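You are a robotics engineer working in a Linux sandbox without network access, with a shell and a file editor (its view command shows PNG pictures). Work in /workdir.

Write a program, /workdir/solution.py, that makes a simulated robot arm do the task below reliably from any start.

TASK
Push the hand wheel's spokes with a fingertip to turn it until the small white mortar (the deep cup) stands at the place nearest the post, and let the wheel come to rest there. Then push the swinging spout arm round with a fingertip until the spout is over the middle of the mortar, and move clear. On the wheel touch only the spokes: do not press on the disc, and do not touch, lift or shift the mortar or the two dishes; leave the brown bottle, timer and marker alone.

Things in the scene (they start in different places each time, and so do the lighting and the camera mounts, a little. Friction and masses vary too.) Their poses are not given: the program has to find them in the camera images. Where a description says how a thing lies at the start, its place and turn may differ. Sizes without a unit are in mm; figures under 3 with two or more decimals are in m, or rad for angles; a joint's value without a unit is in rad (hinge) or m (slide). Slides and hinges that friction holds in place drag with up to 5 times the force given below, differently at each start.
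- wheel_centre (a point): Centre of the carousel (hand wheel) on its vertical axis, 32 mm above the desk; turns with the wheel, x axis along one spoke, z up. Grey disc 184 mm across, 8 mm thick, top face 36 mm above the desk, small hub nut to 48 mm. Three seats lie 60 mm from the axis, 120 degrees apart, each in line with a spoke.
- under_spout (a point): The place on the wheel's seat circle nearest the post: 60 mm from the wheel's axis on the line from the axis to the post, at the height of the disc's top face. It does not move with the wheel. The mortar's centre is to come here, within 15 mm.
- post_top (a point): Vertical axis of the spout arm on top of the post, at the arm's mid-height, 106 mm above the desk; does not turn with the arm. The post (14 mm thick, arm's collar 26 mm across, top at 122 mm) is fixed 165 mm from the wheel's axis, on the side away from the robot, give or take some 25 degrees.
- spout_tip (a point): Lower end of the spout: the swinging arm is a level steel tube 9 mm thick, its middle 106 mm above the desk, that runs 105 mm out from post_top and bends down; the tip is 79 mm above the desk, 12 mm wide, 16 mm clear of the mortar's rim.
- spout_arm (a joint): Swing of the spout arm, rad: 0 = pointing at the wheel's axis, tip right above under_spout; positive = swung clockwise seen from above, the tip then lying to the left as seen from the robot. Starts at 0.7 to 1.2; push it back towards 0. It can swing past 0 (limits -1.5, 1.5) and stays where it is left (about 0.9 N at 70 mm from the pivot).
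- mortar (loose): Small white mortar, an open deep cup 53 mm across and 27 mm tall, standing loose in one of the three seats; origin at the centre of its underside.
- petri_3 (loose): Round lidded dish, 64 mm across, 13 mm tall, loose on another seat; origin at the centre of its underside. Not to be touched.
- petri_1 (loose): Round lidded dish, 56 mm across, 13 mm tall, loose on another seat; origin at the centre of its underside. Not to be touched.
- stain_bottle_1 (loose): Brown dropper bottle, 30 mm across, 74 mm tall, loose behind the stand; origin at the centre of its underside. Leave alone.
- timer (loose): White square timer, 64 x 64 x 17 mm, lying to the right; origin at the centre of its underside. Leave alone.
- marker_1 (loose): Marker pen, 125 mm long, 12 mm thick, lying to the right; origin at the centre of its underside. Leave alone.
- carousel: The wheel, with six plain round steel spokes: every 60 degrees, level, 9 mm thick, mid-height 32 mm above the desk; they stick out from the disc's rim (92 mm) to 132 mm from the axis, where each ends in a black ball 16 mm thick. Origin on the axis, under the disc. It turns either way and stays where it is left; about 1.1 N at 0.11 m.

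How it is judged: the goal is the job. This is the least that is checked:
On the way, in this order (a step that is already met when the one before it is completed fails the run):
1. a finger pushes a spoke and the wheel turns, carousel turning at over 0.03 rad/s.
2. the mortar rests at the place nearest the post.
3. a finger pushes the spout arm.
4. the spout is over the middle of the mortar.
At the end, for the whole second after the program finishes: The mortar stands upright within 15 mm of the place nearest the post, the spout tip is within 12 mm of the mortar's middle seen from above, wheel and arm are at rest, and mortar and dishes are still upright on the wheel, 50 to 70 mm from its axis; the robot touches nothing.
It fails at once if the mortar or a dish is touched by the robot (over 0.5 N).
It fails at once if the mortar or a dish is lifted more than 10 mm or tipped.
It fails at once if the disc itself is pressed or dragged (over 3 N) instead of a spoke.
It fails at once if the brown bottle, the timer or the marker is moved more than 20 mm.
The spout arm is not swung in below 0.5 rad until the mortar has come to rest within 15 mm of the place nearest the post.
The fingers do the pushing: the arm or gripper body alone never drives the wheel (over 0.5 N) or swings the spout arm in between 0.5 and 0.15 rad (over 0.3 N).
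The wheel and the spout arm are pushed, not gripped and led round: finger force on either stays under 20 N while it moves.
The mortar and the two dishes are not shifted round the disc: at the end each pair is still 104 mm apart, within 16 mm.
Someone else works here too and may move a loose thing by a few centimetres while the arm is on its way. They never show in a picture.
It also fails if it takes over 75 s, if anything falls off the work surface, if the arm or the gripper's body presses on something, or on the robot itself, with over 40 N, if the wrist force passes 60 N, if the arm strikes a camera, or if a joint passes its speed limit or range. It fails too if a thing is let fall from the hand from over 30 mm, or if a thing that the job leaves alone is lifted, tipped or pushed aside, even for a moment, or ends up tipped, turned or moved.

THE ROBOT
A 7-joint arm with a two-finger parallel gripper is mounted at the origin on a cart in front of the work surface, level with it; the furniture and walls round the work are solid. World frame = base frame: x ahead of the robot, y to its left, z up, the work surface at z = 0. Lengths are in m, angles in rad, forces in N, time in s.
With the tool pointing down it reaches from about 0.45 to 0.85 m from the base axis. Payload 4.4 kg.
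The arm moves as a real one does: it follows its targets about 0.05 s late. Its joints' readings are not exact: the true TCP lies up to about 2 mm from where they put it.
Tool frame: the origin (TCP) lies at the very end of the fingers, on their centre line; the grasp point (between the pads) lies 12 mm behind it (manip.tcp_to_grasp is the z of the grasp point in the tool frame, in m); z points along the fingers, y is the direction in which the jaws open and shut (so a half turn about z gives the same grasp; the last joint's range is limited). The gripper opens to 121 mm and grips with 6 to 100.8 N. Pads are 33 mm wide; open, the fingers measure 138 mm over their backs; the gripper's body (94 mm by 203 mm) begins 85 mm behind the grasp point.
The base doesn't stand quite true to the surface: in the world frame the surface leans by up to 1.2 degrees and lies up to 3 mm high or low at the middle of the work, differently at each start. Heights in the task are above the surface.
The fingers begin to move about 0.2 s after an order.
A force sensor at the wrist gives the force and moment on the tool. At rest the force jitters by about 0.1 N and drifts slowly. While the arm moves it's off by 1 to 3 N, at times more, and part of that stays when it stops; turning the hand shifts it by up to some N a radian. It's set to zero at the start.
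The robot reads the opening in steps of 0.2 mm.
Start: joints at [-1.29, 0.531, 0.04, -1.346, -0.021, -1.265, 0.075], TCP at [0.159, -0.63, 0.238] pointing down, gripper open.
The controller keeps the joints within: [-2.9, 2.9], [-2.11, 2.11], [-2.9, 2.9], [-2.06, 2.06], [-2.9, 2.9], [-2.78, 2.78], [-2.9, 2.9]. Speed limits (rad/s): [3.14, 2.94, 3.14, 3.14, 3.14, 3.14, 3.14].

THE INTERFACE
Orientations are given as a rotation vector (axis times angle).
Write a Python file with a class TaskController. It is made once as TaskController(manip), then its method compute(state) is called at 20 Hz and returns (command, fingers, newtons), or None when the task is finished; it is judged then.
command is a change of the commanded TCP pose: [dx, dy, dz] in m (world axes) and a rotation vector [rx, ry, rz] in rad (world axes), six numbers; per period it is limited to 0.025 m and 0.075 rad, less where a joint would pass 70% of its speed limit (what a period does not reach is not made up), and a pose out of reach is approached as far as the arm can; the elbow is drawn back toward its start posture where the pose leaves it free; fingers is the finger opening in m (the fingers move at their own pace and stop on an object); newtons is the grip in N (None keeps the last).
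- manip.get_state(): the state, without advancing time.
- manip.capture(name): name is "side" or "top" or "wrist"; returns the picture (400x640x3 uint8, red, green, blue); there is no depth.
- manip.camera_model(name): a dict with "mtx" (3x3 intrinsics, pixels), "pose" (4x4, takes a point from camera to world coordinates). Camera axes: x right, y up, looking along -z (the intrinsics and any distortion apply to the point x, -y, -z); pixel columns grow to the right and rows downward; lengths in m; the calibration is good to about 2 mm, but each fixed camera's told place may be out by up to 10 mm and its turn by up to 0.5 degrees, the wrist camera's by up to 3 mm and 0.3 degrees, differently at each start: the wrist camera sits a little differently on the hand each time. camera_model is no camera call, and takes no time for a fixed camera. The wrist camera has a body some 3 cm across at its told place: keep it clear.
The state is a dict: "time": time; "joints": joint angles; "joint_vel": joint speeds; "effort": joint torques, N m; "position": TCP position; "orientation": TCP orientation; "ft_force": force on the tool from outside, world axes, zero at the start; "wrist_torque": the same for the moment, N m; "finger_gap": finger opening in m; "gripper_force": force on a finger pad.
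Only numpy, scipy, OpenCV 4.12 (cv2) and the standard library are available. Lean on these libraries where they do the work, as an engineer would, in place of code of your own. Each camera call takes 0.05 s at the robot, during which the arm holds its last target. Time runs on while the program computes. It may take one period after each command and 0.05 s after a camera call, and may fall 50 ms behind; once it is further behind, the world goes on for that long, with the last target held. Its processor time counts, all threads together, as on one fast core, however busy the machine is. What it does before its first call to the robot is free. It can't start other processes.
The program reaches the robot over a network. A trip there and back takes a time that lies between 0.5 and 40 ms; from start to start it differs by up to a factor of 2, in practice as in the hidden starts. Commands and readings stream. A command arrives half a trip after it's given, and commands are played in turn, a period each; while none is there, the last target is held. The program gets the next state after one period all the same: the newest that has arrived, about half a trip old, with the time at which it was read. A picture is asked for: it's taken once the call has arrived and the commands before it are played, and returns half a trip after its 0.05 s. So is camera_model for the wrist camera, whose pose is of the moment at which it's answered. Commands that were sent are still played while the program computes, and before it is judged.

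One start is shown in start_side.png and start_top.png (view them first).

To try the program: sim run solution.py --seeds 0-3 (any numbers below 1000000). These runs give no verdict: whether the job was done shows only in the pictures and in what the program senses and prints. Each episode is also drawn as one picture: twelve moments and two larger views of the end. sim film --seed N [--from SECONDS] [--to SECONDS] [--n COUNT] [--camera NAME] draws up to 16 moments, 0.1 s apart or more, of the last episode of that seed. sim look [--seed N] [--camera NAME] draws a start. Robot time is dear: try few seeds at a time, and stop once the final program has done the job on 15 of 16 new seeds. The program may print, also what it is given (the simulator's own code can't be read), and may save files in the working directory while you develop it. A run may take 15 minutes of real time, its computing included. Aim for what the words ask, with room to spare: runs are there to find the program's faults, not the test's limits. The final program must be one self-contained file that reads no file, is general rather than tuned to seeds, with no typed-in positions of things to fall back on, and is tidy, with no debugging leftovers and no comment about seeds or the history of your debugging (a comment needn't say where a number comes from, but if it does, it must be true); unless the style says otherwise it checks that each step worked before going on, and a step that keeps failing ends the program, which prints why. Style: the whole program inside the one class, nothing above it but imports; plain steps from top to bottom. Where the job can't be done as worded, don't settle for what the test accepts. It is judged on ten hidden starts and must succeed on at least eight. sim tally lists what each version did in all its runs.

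View /workdir/start_side.png

View /workdir/start_top.png

```bash
cd /workdir; ls -la; sim --help; sim run --help; sim look --help; sim film --help; nproc; python3 -c "import cv2,scipy,numpy;print(cv2.__version__,scipy.__version__,numpy.__version__)"
```

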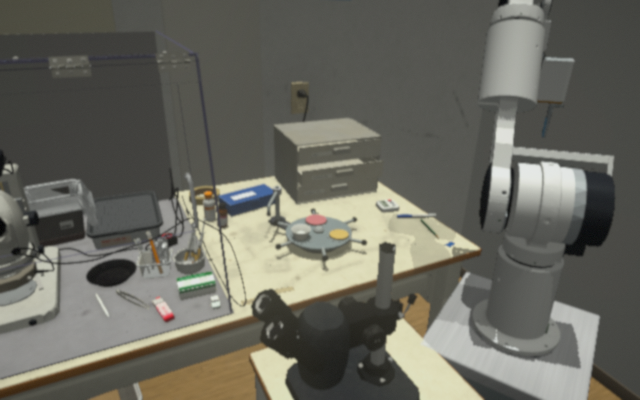

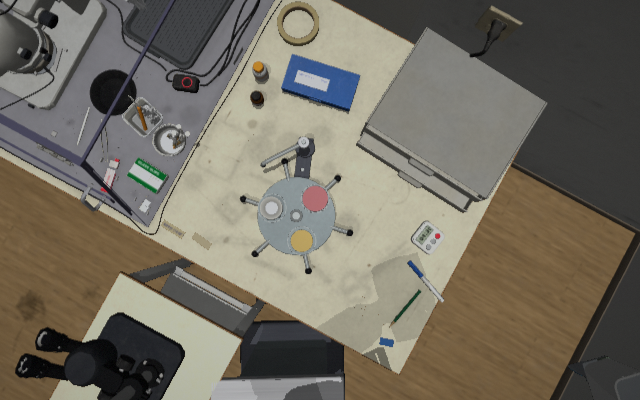

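```text
total 660
drwxr-xr-x  3 agent agent   4096 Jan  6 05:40 .
drwxr-xr-x 23 root  root    4096 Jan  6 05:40 ..
drwxr-xr-x  2 agent agent   4096 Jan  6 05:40 pics
-rw-r--r--  1 agent agent 302509 Jan  1  1970 start_side.png
-rw-r--r--  1 agent agent 359001 Jan  1  1970 start_top.png
usage: sim [-h] {run,look,film,tally} ...

positional arguments:
  {run,look,film,tally}

options:
  -h, --help            show this help message and exit
usage: sim run [-h] [--seeds SEEDS] [--film] program

positional arguments:
  program

options:
  -h, --help     show this help message and exit
  --seeds SEEDS
  --film
usage: sim look [-h] [--seed SEED] [--camera CAMERA]

options:
  -h, --help       show this help message and exit
  --seed SEED
  --camera CAMERA
usage: sim film [-h] [--seed SEED] [--from START] [--to STOP] [--n N]
                [--camera CAMERA]

options:
  -h, --help       show this help message and exit
  --seed SEED
  --from START
  --to STOP
  --n N
  --camera CAMERA
4
4.12.0 1.16.1 2.3.5
```

```bash
cd /workdir; ls pics; sim look --seed 1; sim look --seed 2 --camera top;  sim look --seed 2 --camera wrist; ls pics
mkdir -p data
cat > probe.py <<'E'
import numpy as np, cv2, pickle, time, os
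class TaskController:
    def __init__(s, m):
        s.m=m
    def compute(s, st):
        d={'st':st}
        for n in ('top','side','wrist'):
            d[n]=(s.m.capture(n), s.m.camera_model(n))
            print(n, d[n][1])
        print(st, s.m.tcp_to_grasp, [a for a in dir(s.m) if not a.startswith('_')])
        pickle.dump(d, open('data/p_%d.pkl'%int(time.time()*1000),'wb'))
        return None
E
sim run probe.py --seeds 0-5; ls data pics
```

```text
picture: /workdir/pics/look_1.png
picture: /workdir/pics/look_2.png
picture: /workdir/pics/look_3.png
look_1.png
look_2.png
look_3.png
seed 0: ran (1.61 s)
  peaks (forces smoothed over 0.04 s; joint_speed as a share of its limit): {'wrist_N': 0.03, 'joint_speed': 0.0}
  printed:
    top {'mtx': array([[591.12779267,   0.        , 327.55138748],
           [  0.        , 591.12779267, 190.74870055],
           [  0.        ,   0.        ,   1.        ]]), 'pose': array([[-1.56660277e-04,  9.98742080e-01, -5.01421260e-02,
             5.36618141e-01],
           [-9.99950496e-01, -6.55313809e-04, -9.92851710e-03,
            -1.36535070e-01],
           [-9.94888665e-03,  5.01380884e-02,  9.98692741e-01,
             1.40693611e+00],
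           [ 0.00000000e+00,  0.00000000e+00,  0.00000000e+00,
             1.00000000e+00]])}
    side {'mtx': array([[453.98597345,   0.        , 319.39806919],
           [  0.        , 453.98597345, 193.072994  ],
           [  0.        ,   0.        ,   1.        ]]), 'pose': array([[-0.83468271,  0.21344039, -0.50768885, -0.09601954],
           [-0.55041843, -0.35436423,  0.7559534 ,  0.85668109],
           [-0.01855578,  0.91042253,  0.41326323,  0.63531688],
           [ 0.        ,  0.        ,  0.        ,  1.        ]])}
    wrist {'mtx': array([[378.79461806,   0.        , 323.76870458],
           [  0.        , 378.79461806, 201.65155305],
           [  0.        ,   0.        ,   1.        ]]), 'pose': array([[-9.69446337e-01,  2.37645509e-01,  6.08145695e-02,
             1.86272054e-01],
           [-2.45302890e-01, -9.39725623e-01, -2.38206310e-01,
            -7.07168880e-01],
           [ 5.40349493e-04, -2.45846224e-01,  9.69308693e-01,
             4.48682288e-01],
           [ 0.00000000e+00,  0.00000000e+00,  0.00000000e+00,
             1.00000000e+00]])}
    {'time': 0.0, 'joints': array([-1.28971243,  0.53186898,  0.04040254, -1.34648116, -0.02126865,
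           -1.26506046,  0.07543421]), 'joint_vel': array([-2.67762290e-03, -1.21836707e-03, -2.10658513e-03, -5.72586216e-05,
            1.39448010e-03,  3.91802539e-03,  5.76354172e-04]), 'effort': array([-1.94706043e-01, -4.60663907e+01, -2.19161166e+00,  1.68258314e+01,
           -1.06036558e+00,  2.35493420e-02,  4.85398748e-03]), 'position': array([ 0.15880116, -0.62991112,  0.23777873]), 'orientation': array([-2.47733455e+00,  1.93040255e+00,  1.63926244e-03]), 'ft_force': array([0., 0., 0.]), 'wrist_torque': array([-0.00392296, -0.00253751, -0.00590075]), 'gripper_force': 0.0, 'finger_gap': 0.121212} -0.0115 ['Unreachable', 'camera_model', 'capture', 'get_state', 'tcp_to_grasp']
seed 1: ran (1.61 s)
  peaks (forces smoothed over 0.04 s; joint_speed as a share of its limit): {'wrist_N': 0.04, 'joint_speed': 0.0}
  printed:
    top {'mtx': array([[591.12779267,   0.        , 327.55138748],
           [  0.        , 591.12779267, 190.74870055],
           [  0.        ,   0.        ,   1.        ]]), 'pose': array([[-0.01909876,  0.9997704 , -0.00971526,  0.55409032],
           [-0.99980581, -0.01905043,  0.00504288, -0.12852463],
           [ 0.00485664,  0.00980969,  0.99994009,  1.39712357],
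           [ 0.        ,  0.        ,  0.        ,  1.        ]])}
    side {'mtx': array([[453.98597345,   0.        , 319.39806919],
           [  0.        , 453.98597345, 193.072994  ],
           [  0.        ,   0.        ,   1.        ]]), 'pose': array([[-0.84484934,  0.23688116, -0.47970503, -0.06777473],
           [-0.53492149, -0.35823713,  0.76519616,  0.86897789],
           [ 0.00941241,  0.90307999,  0.42936923,  0.65471385],
           [ 0.        ,  0.        ,  0.        ,  1.        ]])}
    wrist {'mtx': array([[378.79461806,   0.        , 323.76870458],
           [  0.        , 378.79461806, 201.65155305],
           [  0.        ,   0.        ,   1.        ]]), 'pose': array([[-9.69454258e-01,  2.37658196e-01,  6.06384643e-02,
             1.86215848e-01],
           [-2.45271596e-01, -9.39896215e-01, -2.37564622e-01,
            -7.07071294e-01],
           [ 5.34683566e-04, -2.45180927e-01,  9.69477193e-01,
             4.49179120e-01],
           [ 0.00000000e+00,  0.00000000e+00,  0.00000000e+00,
             1.00000000e+00]])}
    {'time': 0.0, 'joints': array([-1.2897174 ,  0.53121969,  0.04036135, -1.34650098, -0.02127534,
           -1.26499661,  0.07539061]), 'joint_vel': array([-0.00226185, -0.00030459,  0.00271198,  0.00186944,  0.0020771 ,
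            0.00255322,  0.00090333]), 'effort': array([ 7.39821535e-01, -4.98300009e+01, -1.84739008e+00,  1.67702011e+01,
           -9.75706047e-01, -6.34426390e-05,  5.20661637e-03]), 'position': array([ 0.15878515, -0.62995981,  0.23819522]), 'orientation': array([-2.47767764e+00,  1.93065880e+00,  7.81220429e-04]), 'ft_force': array([0., 0., 0.]), 'wrist_torque': array([ 0.00582292, -0.01332257,  0.00394162]), 'gripper_force': 0.0, 'finger_gap': 0.121212} -0.0115 ['Unreachable', 'camera_model', 'capture', 'get_state', 'tcp_to_grasp']
seed 2: ran (1.61 s)
  peaks (forces smoothed over 0.04 s; joint_speed as a share of its limit): {'wrist_N': 0.02, 'joint_speed': 0.0}
  printed:
    top {'mtx': array([[591.12779267,   0.        , 327.55138748],
           [  0.        , 591.12779267, 190.74870055],
           [  0.        ,   0.        ,   1.        ]]), 'pose': array([[-0.03002295,  0.99810254, -0.05375814,  0.51570905],
           [-0.99936195, -0.03101489, -0.01771362, -0.15932594],
           [-0.01934731,  0.05319203,  0.99839686,  1.42881597],
           [ 0.        ,  0.        ,  0.        ,  1.        ]])}
    side {'mtx': array([[453.98597345,   0.        , 319.39806919],
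           [  0.        , 453.98597345, 193.072994  ],
           [  0.        ,   0.        ,   1.        ]]), 'pose': array([[-0.82959446,  0.20679016, -0.51866256, -0.07462837],
           [-0.55712251, -0.36852274,  0.74418109,  0.85671308],
           [-0.03724963,  0.9063271 ,  0.42093188,  0.65169273],
           [ 0.        ,  0.        ,  0.        ,  1.        ]])}
    wrist {'mtx': array([[378.79461806,   0.        , 323.76870458],
           [  0.        , 378.79461806, 201.65155305],
           [  0.        ,   0.        ,   1.        ]]), 'pose': array([[-9.69444532e-01,  2.37653331e-01,  6.08127688e-02,
             1.86281813e-01],
           [-2.45310030e-01, -9.39723365e-01, -2.38207865e-01,
            -7.07167433e-01],
           [ 5.36287175e-04, -2.45847294e-01,  9.69308424e-01,
             4.48678620e-01],
           [ 0.00000000e+00,  0.00000000e+00,  0.00000000e+00,
             1.00000000e+00]])}
    {'time': 0.0, 'joints': array([-1.28965488,  0.53188874,  0.04038838, -1.34648364, -0.02128291,
           -1.26498689,  0.07540547]), 'joint_vel': array([ 0.00179366,  0.00087904,  0.00142412, -0.00211919,  0.0013628 ,
            0.00084565,  0.00029171]), 'effort': array([-4.17353287e-01, -4.60004227e+01, -2.27705411e+00,  1.68399519e+01,
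           -1.07792503e+00,  2.99259006e-02, -1.08551146e-03]), 'position': array([ 0.15883246, -0.62992899,  0.23776636]), 'orientation': array([-2.47744565e+00,  1.93033301e+00,  1.58984808e-03]), 'ft_force': array([0., 0., 0.]), 'wrist_torque': array([ 0.00146648,  0.00765073, -0.00416687]), 'gripper_force': 0.0, 'finger_gap': 0.121212} -0.0115 ['Unreachable', 'camera_model', 'capture', 'get_state', 'tcp_to_grasp']
seed 3: ran (1.61 s)
  peaks (forces smoothed over 0.04 s; joint_speed as a share of its limit): {'wrist_N': 0.03, 'joint_speed': 0.0}
  printed:
    top {'mtx': array([[591.12779267,   0.        , 327.55138748],
           [  0.        , 591.12779267, 190.74870055],
           [  0.        ,   0.        ,   1.        ]]), 'pose': array([[-0.01229558,  0.99846924, -0.0539259 ,  0.50728967],
           [-0.99990237, -0.01263543, -0.00596565, -0.14785722],
           [-0.0066379 ,  0.05384728,  0.99852712,  1.42011263],
           [ 0.        ,  0.        ,  0.        ,  1.        ]])}
    side {'mtx': array([[453.98597345,   0.        , 319.39806919],
           [  0.        , 453.98597345, 193.072994  ],
           [  0.        ,   0.        ,   1.        ]]), 'pose': array([[-0.81378403,  0.24379299, -0.52756092, -0.10926697],
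           [-0.58109688, -0.32719044,  0.74516631,  0.86136506],
           [ 0.00905343,  0.91296845,  0.4079297 ,  0.62777952],
           [ 0.        ,  0.        ,  0.        ,  1.        ]])}
    wrist {'mtx': array([[378.79461806,   0.        , 323.76870458],
           [  0.        , 378.79461806, 201.65155305],
           [  0.        ,   0.        ,   1.        ]]), 'pose': array([[-9.69439487e-01,  2.37723701e-01,  6.06178468e-02,
             1.86267554e-01],
           [-2.45330050e-01, -9.39879846e-01, -2.37569026e-01,
            -7.07059991e-01],
           [ 4.97704569e-04, -2.45180174e-01,  9.69477403e-01,
             4.49177926e-01],
           [ 0.00000000e+00,  0.00000000e+00,  0.00000000e+00,
             1.00000000e+00]])}
    {'time': 0.0, 'joints': array([-1.28966077,  0.5312165 ,  0.04037679, -1.34648288, -0.02121975,
           -1.26500592,  0.07541273]), 'joint_vel': array([ 9.81673470e-05,  1.45456803e-03, -3.48733246e-04, -1.14016981e-03,
            3.76082796e-05, -1.92728961e-03,  1.15742289e-04]), 'effort': array([-1.20008656e+00, -4.99766184e+01, -2.57670079e+00,  1.67255012e+01,
           -1.12870433e+00, -1.72823345e-02,  5.47327883e-03]), 'position': array([ 0.15885009, -0.62994794,  0.23820071]), 'orientation': array([-2.47767287e+00,  1.93059397e+00,  7.12512583e-04]), 'ft_force': array([0., 0., 0.]), 'wrist_torque': array([-0.0038754 , -0.00538751, -0.00823844]), 'gripper_force': 0.0, 'finger_gap': 0.121212} -0.0115 ['Unreachable', 'camera_model', 'capture', 'get_state', 'tcp_to_grasp']
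seed 4: ran (1.61 s)
  peaks (forces smoothed over 0.04 s; joint_speed as a share of its limit): {'wrist_N': 0.03, 'joint_speed': 0.0}
  printed:
    top {'mtx': array([[591.12779267,   0.        , 327.55138748],
           [  0.        , 591.12779267, 190.74870055],
           [  0.        ,   0.        ,   1.        ]]), 'pose': array([[-0.03546772,  0.99853049, -0.0409744 ,  0.55033042],
           [-0.99931945, -0.03502037,  0.01158476, -0.12751448],
           [ 0.0101328 ,  0.0413574 ,  0.99909303,  1.39483845],
           [ 0.        ,  0.        ,  0.        ,  1.        ]])}
    side {'mtx': array([[453.98597345,   0.        , 319.39806919],
           [  0.        , 453.98597345, 193.072994  ],
           [  0.        ,   0.        ,   1.        ]]), 'pose': array([[-0.82190132,  0.26128202, -0.50617183, -0.08206666],
           [-0.56847589, -0.31969827,  0.75804234,  0.8704525 ],
           [ 0.03624058,  0.91078248,  0.41129296,  0.65300264],
           [ 0.        ,  0.        ,  0.        ,  1.        ]])}
    wrist {'mtx': array([[378.79461806,   0.        , 323.76870458],
           [  0.        , 378.79461806, 201.65155305],
           [  0.        ,   0.        ,   1.        ]]), 'pose': array([[-9.69456348e-01,  2.37703548e-01,  6.04269275e-02,
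             1.86273420e-01],
           [-2.45263442e-01, -9.40056565e-01, -2.36937751e-01,
            -7.07256218e-01],
           [ 4.83785846e-04, -2.44521323e-01,  9.69643795e-01,
             4.49494189e-01],
           [ 0.00000000e+00,  0.00000000e+00,  0.00000000e+00,
             1.00000000e+00]])}
    {'time': 0.0, 'joints': array([-1.28970818,  0.53122122,  0.04037208, -1.34581023, -0.02126751,
           -1.26500738,  0.07536498]), 'joint_vel': array([-0.00069522, -0.00135965, -0.00120245,  0.00096087,  0.00068197,
           -0.00092636,  0.00038904]), 'effort': array([ 5.84917400e-01, -5.00003617e+01, -1.94468982e+00,  1.81860943e+01,
           -9.96284622e-01, -7.90056860e-03, -2.05929560e-03]), 'position': array([ 0.15889974, -0.63027952,  0.23845686]), 'orientation': array([-2.47799507e+00,  1.93085103e+00, -1.13743546e-04]), 'ft_force': array([0., 0., 0.]), 'wrist_torque': array([ 0.01530222, -0.0109907 ,  0.01643284]), 'gripper_force': 0.0, 'finger_gap': 0.121212} -0.0115 ['Unreachable', 'camera_model', 'capture', 'get_state', 'tcp_to_grasp']
seed 5: ran (1.6 s)
  peaks (forces smoothed over 0.04 s; joint_speed as a share of its limit): {'wrist_N': 0.02, 'joint_speed': 0.0}
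  printed:
    top {'mtx': array([[591.12779267,   0.        , 327.55138748],
           [  0.        , 591.12779267, 190.74870055],
           [  0.        ,   0.        ,   1.        ]]), 'pose': array([[-0.02257923,  0.9979831 , -0.05932883,  0.51017534],
           [-0.99964022, -0.02339648, -0.0131165 , -0.15740808],
           [-0.01447813,  0.05901132,  0.99815232,  1.42156718],
           [ 0.        ,  0.        ,  0.        ,  1.        ]])}
    side {'mtx': array([[453.98597345,   0.        , 319.39806919],
           [  0.        , 453.98597345, 193.072994  ],
           [  0.        ,   0.        ,   1.        ]]), 'pose': array([[-0.83721266,  0.21441142, -0.50309313, -0.06954809],
           [-0.54598298, -0.38029876,  0.74650883,  0.84666403],
           [-0.03126568,  0.89966694,  0.43545592,  0.64946822],
           [ 0.        ,  0.        ,  0.        ,  1.        ]])}
    wrist {'mtx': array([[378.79461806,   0.        , 323.76870458],
           [  0.        , 378.79461806, 201.65155305],
           [  0.        ,   0.        ,   1.        ]]), 'pose': array([[-9.69445578e-01,  2.37694548e-01,  6.06347556e-02,
             1.86247731e-01],
           [-2.45305939e-01, -9.39882728e-01, -2.37582519e-01,
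            -7.07061858e-01],
           [ 5.17490214e-04, -2.45197388e-01,  9.69473039e-01,
             4.49172876e-01],
           [ 0.00000000e+00,  0.00000000e+00,  0.00000000e+00,
             1.00000000e+00]])}
    {'time': 0.0, 'joints': array([-1.28967728,  0.53119758,  0.04037423, -1.34652173, -0.02125296,
           -1.26504863,  0.07535835]), 'joint_vel': array([-0.00142158, -0.00255459,  0.00088713, -0.00052849,  0.00112115,
           -0.00310025, -0.00158025]), 'effort': array([-3.13423252e-01, -4.93059511e+01, -2.19870407e+00,  1.68786581e+01,
           -1.07246344e+00,  4.99328385e-02,  7.12447445e-03]), 'position': array([ 0.15881654, -0.62992228,  0.23819992]), 'orientation': array([-2.47771231e+00,  1.93053219e+00,  8.23611235e-04]), 'ft_force': array([0., 0., 0.]), 'wrist_torque': array([-0.00129321,  0.00346152,  0.00554886]), 'gripper_force': 0.0, 'finger_gap': 0.121212} -0.0115 ['Unreachable', 'camera_model', 'capture', 'get_state', 'tcp_to_grasp']
6 run
data:
p_1799214031704.pkl
p_1799214032513.pkl
p_1799214032585.pkl
p_1799214032613.pkl
p_1799214036179.pkl
p_1799214036669.pkl

pics:
look_1.png
look_2.png
look_3.png
```

```bash
cd /workdir; cat > v.py <<'E'
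import pickle,glob,cv2,numpy as np
T=[];S=[];W=[]
for f in sorted(glob.glob('data/p_*.pkl')):
    d=pickle.load(open(f,'rb'))
    T.append(d['top'][0]);S.append(d['side'][0]);W.append(d['wrist'][0])
def grid(L,n):
    return np.vstack([np.hstack(L[i:i+n]) for i in range(0,len(L),n)])[...,::-1]
cv2.imwrite('t.png',grid(T,2));cv2.imwrite('s.png',grid(S,2));cv2.imwrite('w.png',W[0][...,::-1])
cv2.imwrite('tz.png',grid([cv2.resize(t[90:310,190:410],None,fx=2.7,fy=2.7,interpolation=cv2.INTER_CUBIC) for t in T],3))
E
python3 v.py
```

View /workdir/t.png

View /workdir/tz.png

View /workdir/s.png

View /workdir/w.png

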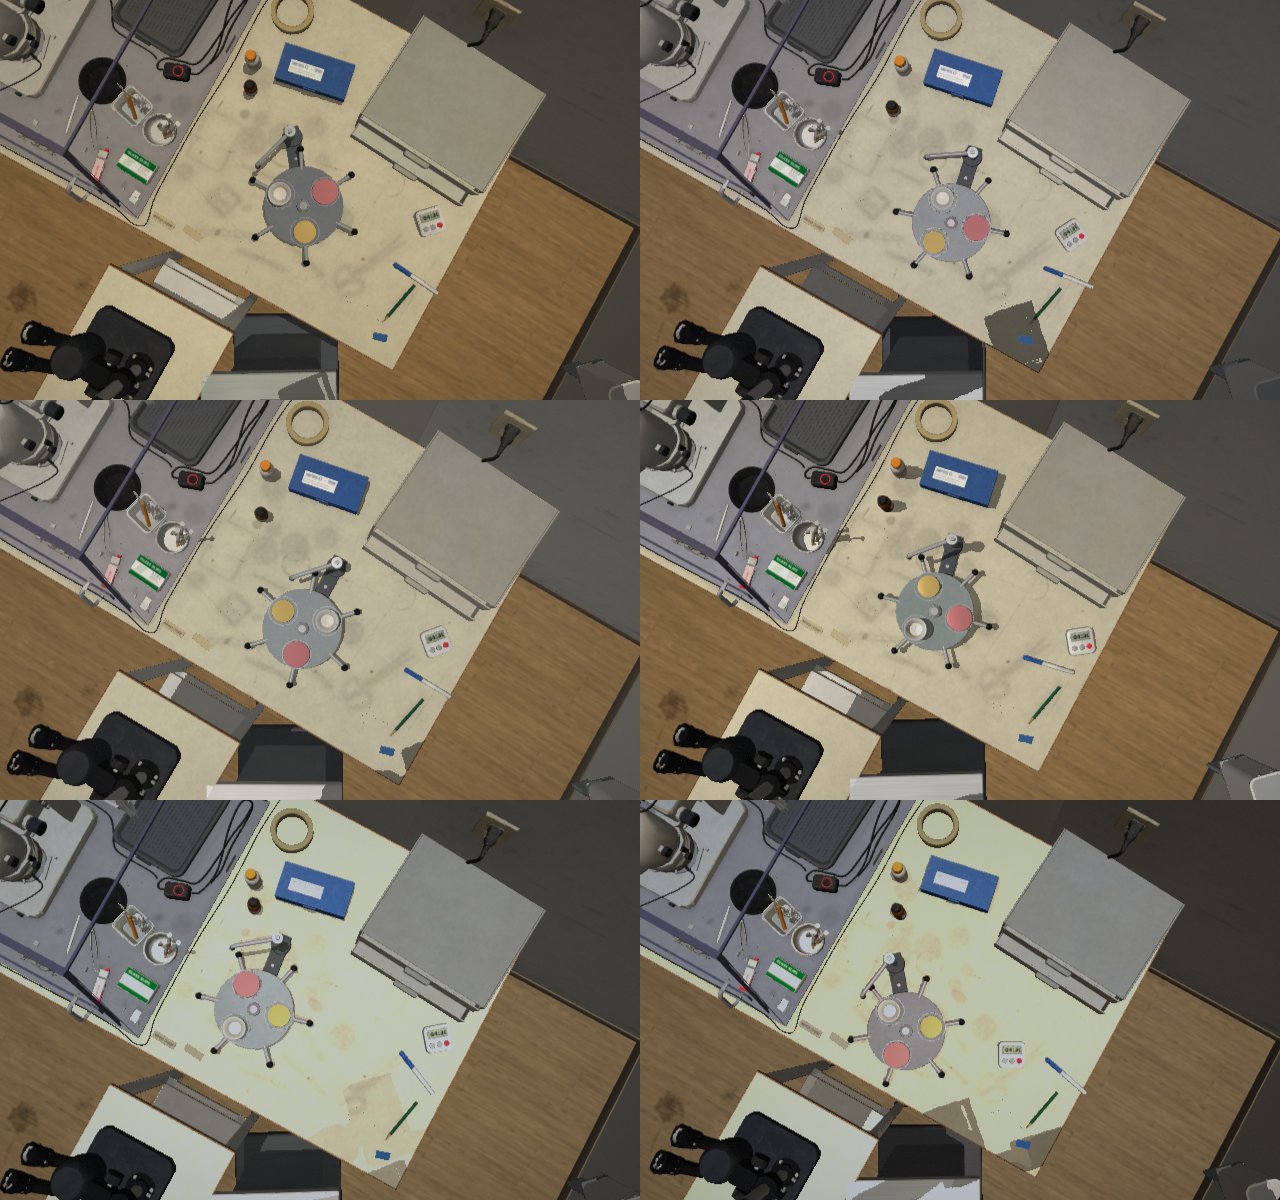

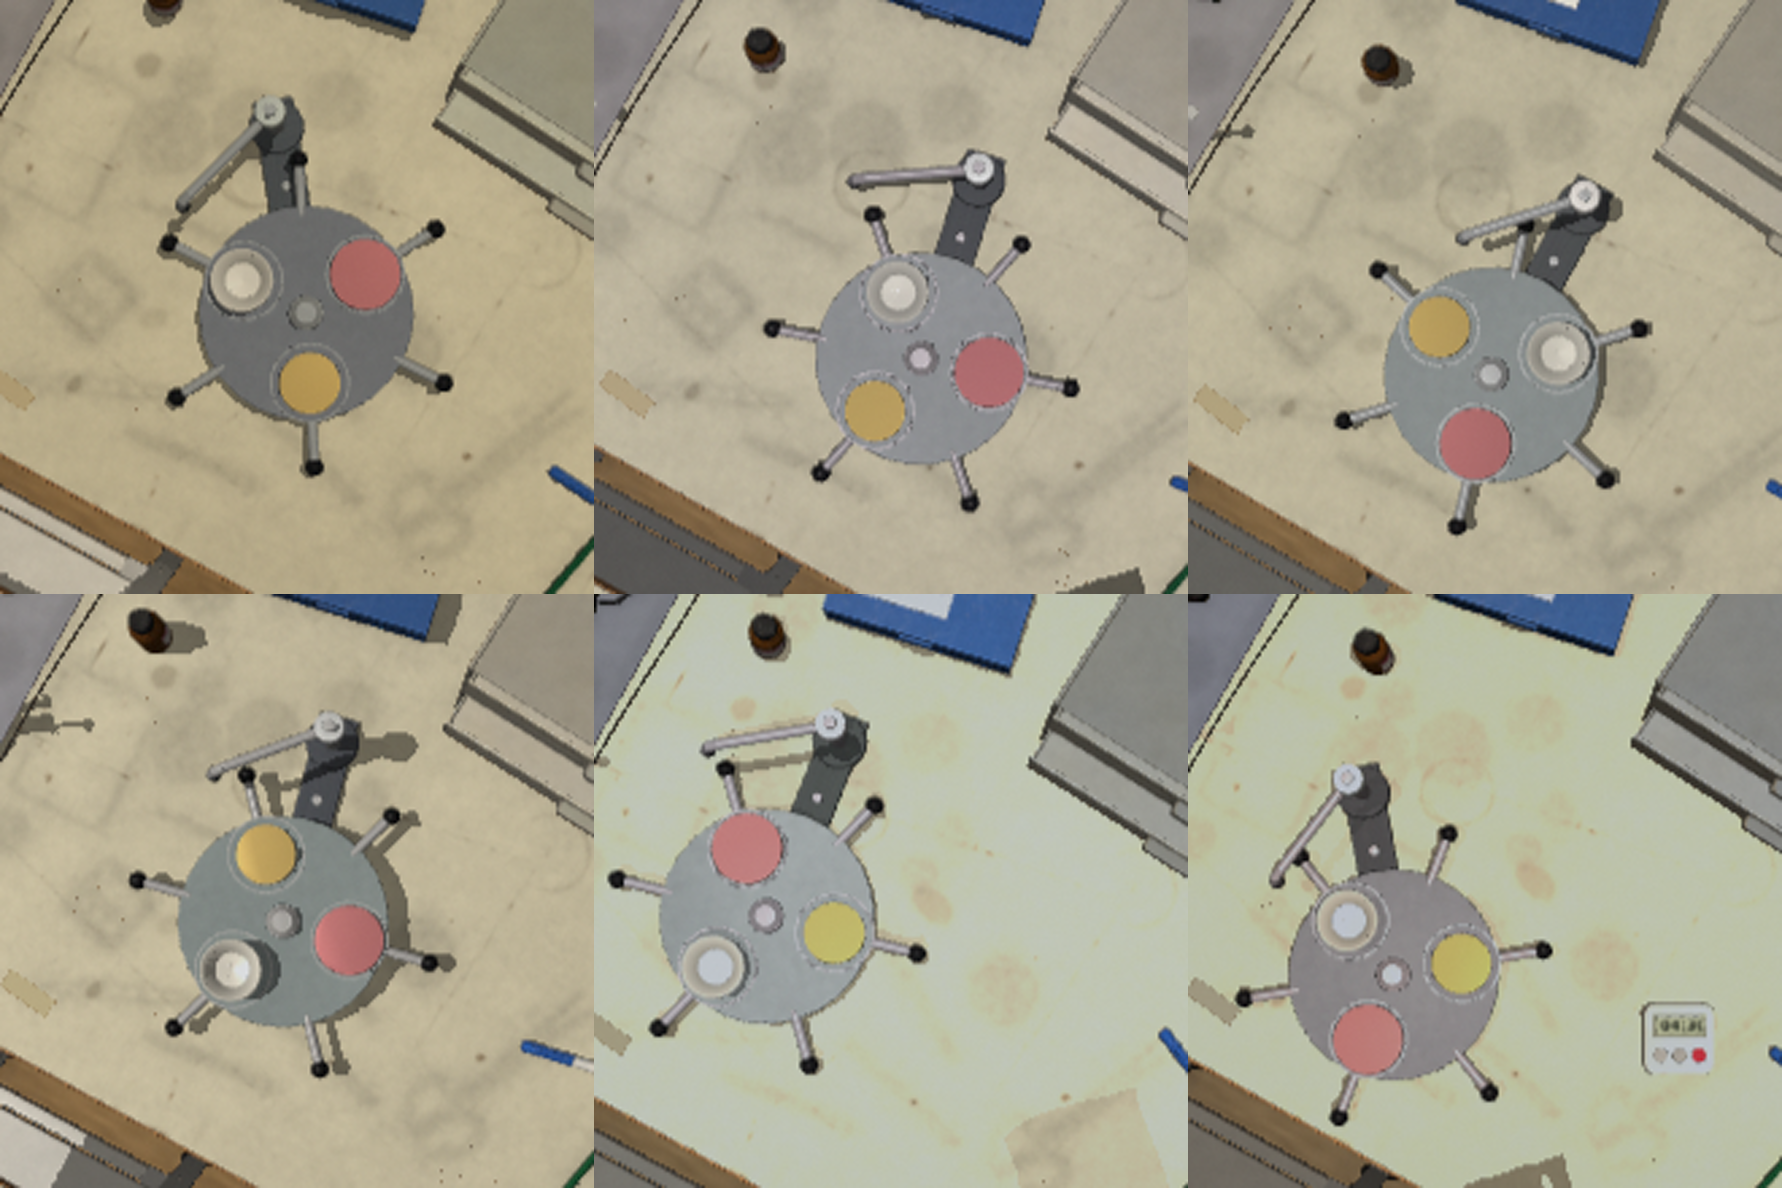

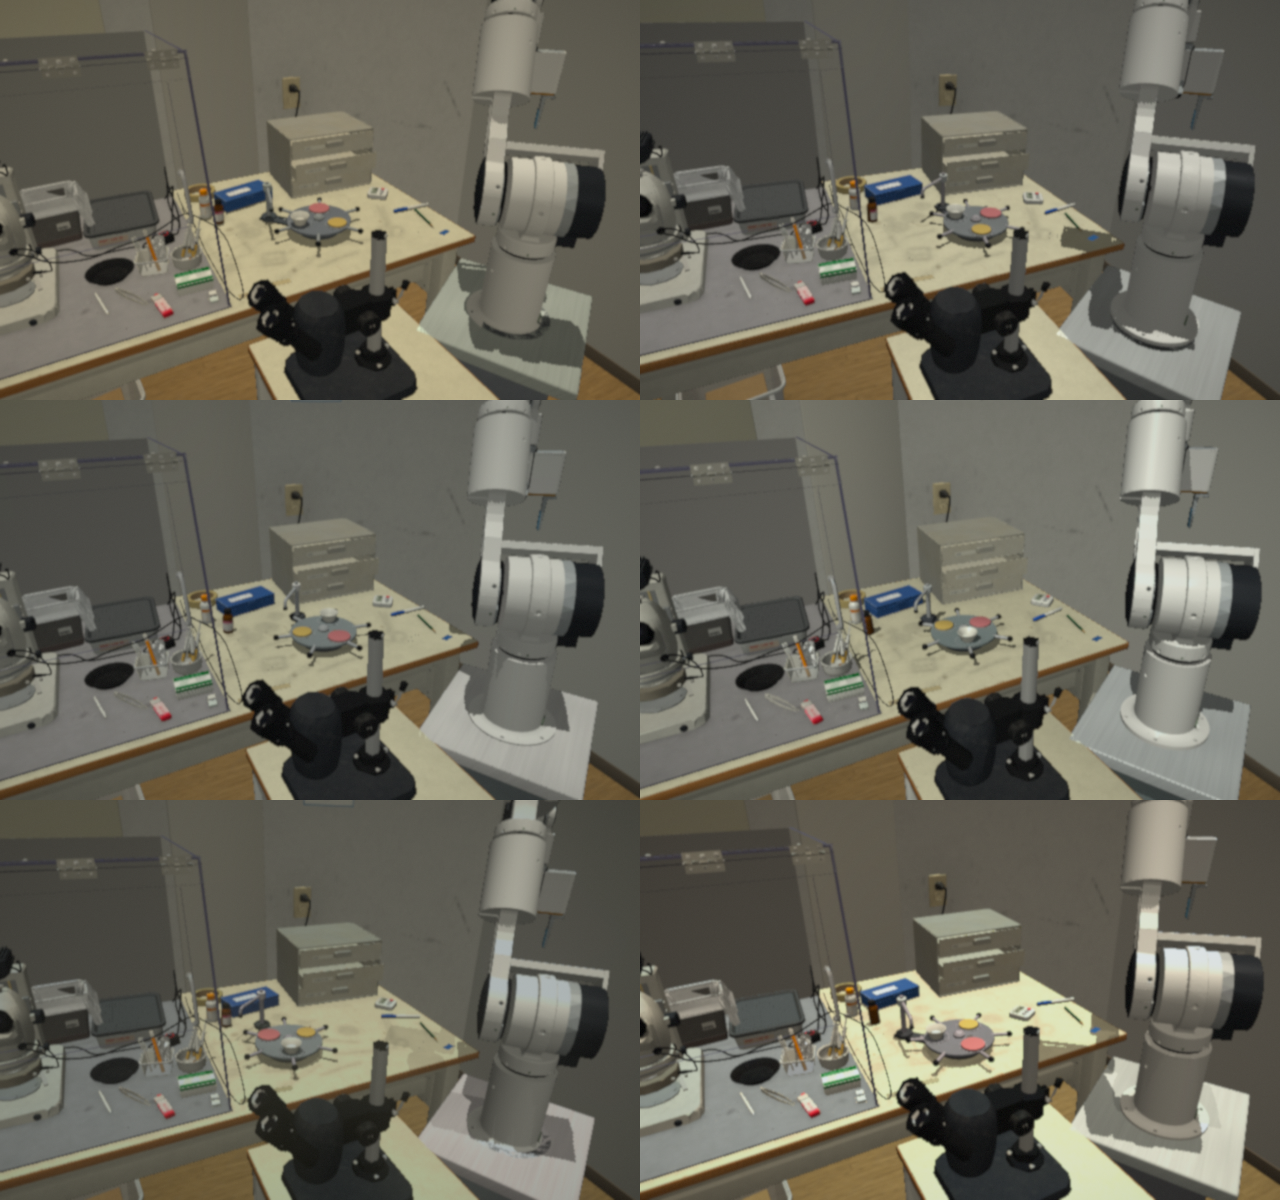

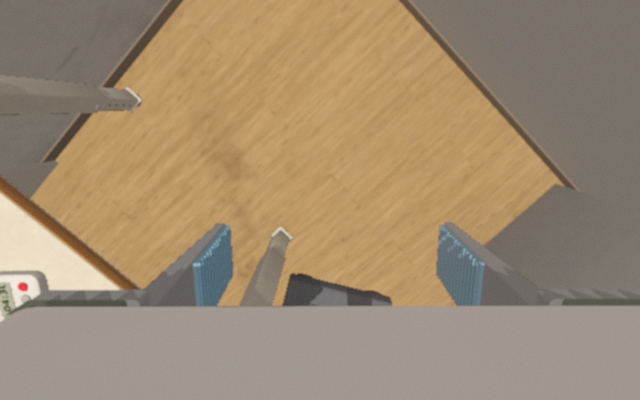

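```bash
cd /workdir; cat > probe2.py <<'E'
import numpy as np, cv2, pickle, time
from scipy.spatial.transform import Rotation as R
class TaskController:
    def __init__(s, m):
        s.m=m; s.g=None; s.log=[]; s.pics=[]; s.gap=0.0
    def rot(s,yaw,tilt=0):
        return R.from_euler('z',yaw)*R.from_euler('y',tilt)*R.from_euler('x',np.pi)
    def move(s,p,r,v=0.25):
        p=np.array(p); dp=p-s.p; dr=(r*s.r.inv()).as_rotvec()
        n=int(max(np.linalg.norm(dp)/v,np.linalg.norm(dr)/0.8)*1.5/0.05)+2
        t=np.linspace(0,1,n+1); w=np.diff(3*t**2-2*t**3)
        for k in w: yield np.r_[dp*k,dr*k]
        s.p=p; s.r=r
        for i in range(8): yield np.zeros(6)
        print(np.round(p,3), np.round(s.st['position'],4), np.round(s.st['joints'],2), np.round(s.st['ft_force'],1), np.round((R.from_rotvec(s.st['orientation'])*r.inv()).as_rotvec(),3))
    def snap(s):
        s.pics.append({'st':s.st,**{n:(s.m.capture(n), s.m.camera_model(n)) for n in ('wrist','top','side')}})
    def run(s):
        s.p=s.st['position'].copy(); s.r=R.from_rotvec(s.st['orientation'])
        s.snap()
        yield from s.move([0.35,-0.45,0.34],s.rot(-0.9))
        yield from s.move([0.50,-0.09,0.32],s.rot(-0.1)); s.snap()
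        yield from s.move([0.50,-0.16,0.30],s.rot(1.05)); s.snap()
        yield from s.move([0.54,-0.02,0.30],s.rot(-1.6)); s.snap()
        yield from s.move([0.50,-0.09,0.17],s.rot(0)); s.snap()
        yield from s.move([0.50,-0.2,0.17],s.rot(0,0.2)); s.snap()
        yield from s.move([0.47,-0.2,0.12],s.rot(0)); s.snap()
        yield from s.move([0.30,-0.15,0.12],s.rot(0),0.1); s.snap()
        pickle.dump((s.log,s.pics), open('data/q_%d.pkl'%int(time.time()*1000),'wb'))
    def compute(s, st):
        s.st=st; s.log.append(st)
        if s.g is None: s.g=s.run()
        c=next(s.g,None)
        return None if c is None else (c,s.gap,20)
E
sim run probe2.py --seeds 1; ls data pics; for i in $(seq 10 33); do sim look --seed $i --camera top; done | tail -1; python3 -c "
import cv2;print(cv2.imread('pics/look_10.png').shape)"
```

```text
seed 1: ran (25.51 s)
  peaks (forces smoothed over 0.04 s; joint_speed as a share of its limit): {'wrist_N': 3.66, 'joint_speed': 0.64}
  printed:
    [ 0.35 -0.45  0.34] [ 0.3495 -0.4507  0.3404] [-0.93  0.32  0.12 -1.41 -0.04 -1.41  0.09] [ 0.4  1.  -0.1] [-0.001 -0.    -0.001]
    [ 0.5  -0.09  0.32] [ 0.5    -0.0909  0.3203] [-0.27  0.2   0.21 -1.63 -0.04 -1.32  0.04] [0.6 2.3 0.1] [-0.001 -0.001 -0.001]
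    [ 0.5  -0.16  0.3 ] [ 0.5    -0.1604  0.3003] [-0.33  0.25  0.12 -1.61 -0.03 -1.28 -1.26] [-0.6  3.6  0.1] [ 0.001 -0.    -0.   ]
    [ 0.54 -0.02  0.3 ] [ 0.5401 -0.0203  0.3004] [ 0.15  0.33 -0.16 -1.51  0.05 -1.3   1.58] [-0.5 -0.  -0.3] [-0.001  0.    -0.   ]
    [ 0.5  -0.09  0.17] [ 0.4998 -0.0904  0.1701] [-0.13  0.34  0.04 -1.84 -0.01 -0.96 -0.09] [0.9 2.7 0.1] [-0.    -0.001  0.   ]
    [ 0.5  -0.2   0.17] [ 0.5005 -0.2003  0.171 ] [-0.28  0.52  0.01 -1.58 -0.06 -1.23 -0.24] [ 1.   2.1 -0.1] [-0.001 -0.002  0.001]
    [ 0.47 -0.2   0.12] [ 0.4699 -0.2003  0.1199] [-0.3   0.43 -0.03 -1.88  0.02 -0.84 -0.35] [ 0.8  2.5 -0.3] [0. 0. 0.]
    [ 0.3  -0.15  0.12] [ 0.3016 -0.1493  0.1217] [ 0.37  1.11 -1.57 -2.06  1.17 -1.37 -1.64] [0.7 2.4 0.1] [ 0.005 -0.007  0.001]
seed 1 drawn, picture: /workdir/pics/film_7_1.png
1 run
data:
p_1799214031704.pkl
p_1799214032513.pkl
p_1799214032585.pkl
p_1799214032613.pkl
p_1799214036179.pkl
p_1799214036669.pkl
q_1799214177964.pkl

pics:
film_7_1.png
look_1.png
look_2.png
look_3.png
picture: /workdir/pics/look_27.png
(400, 640, 3)
```

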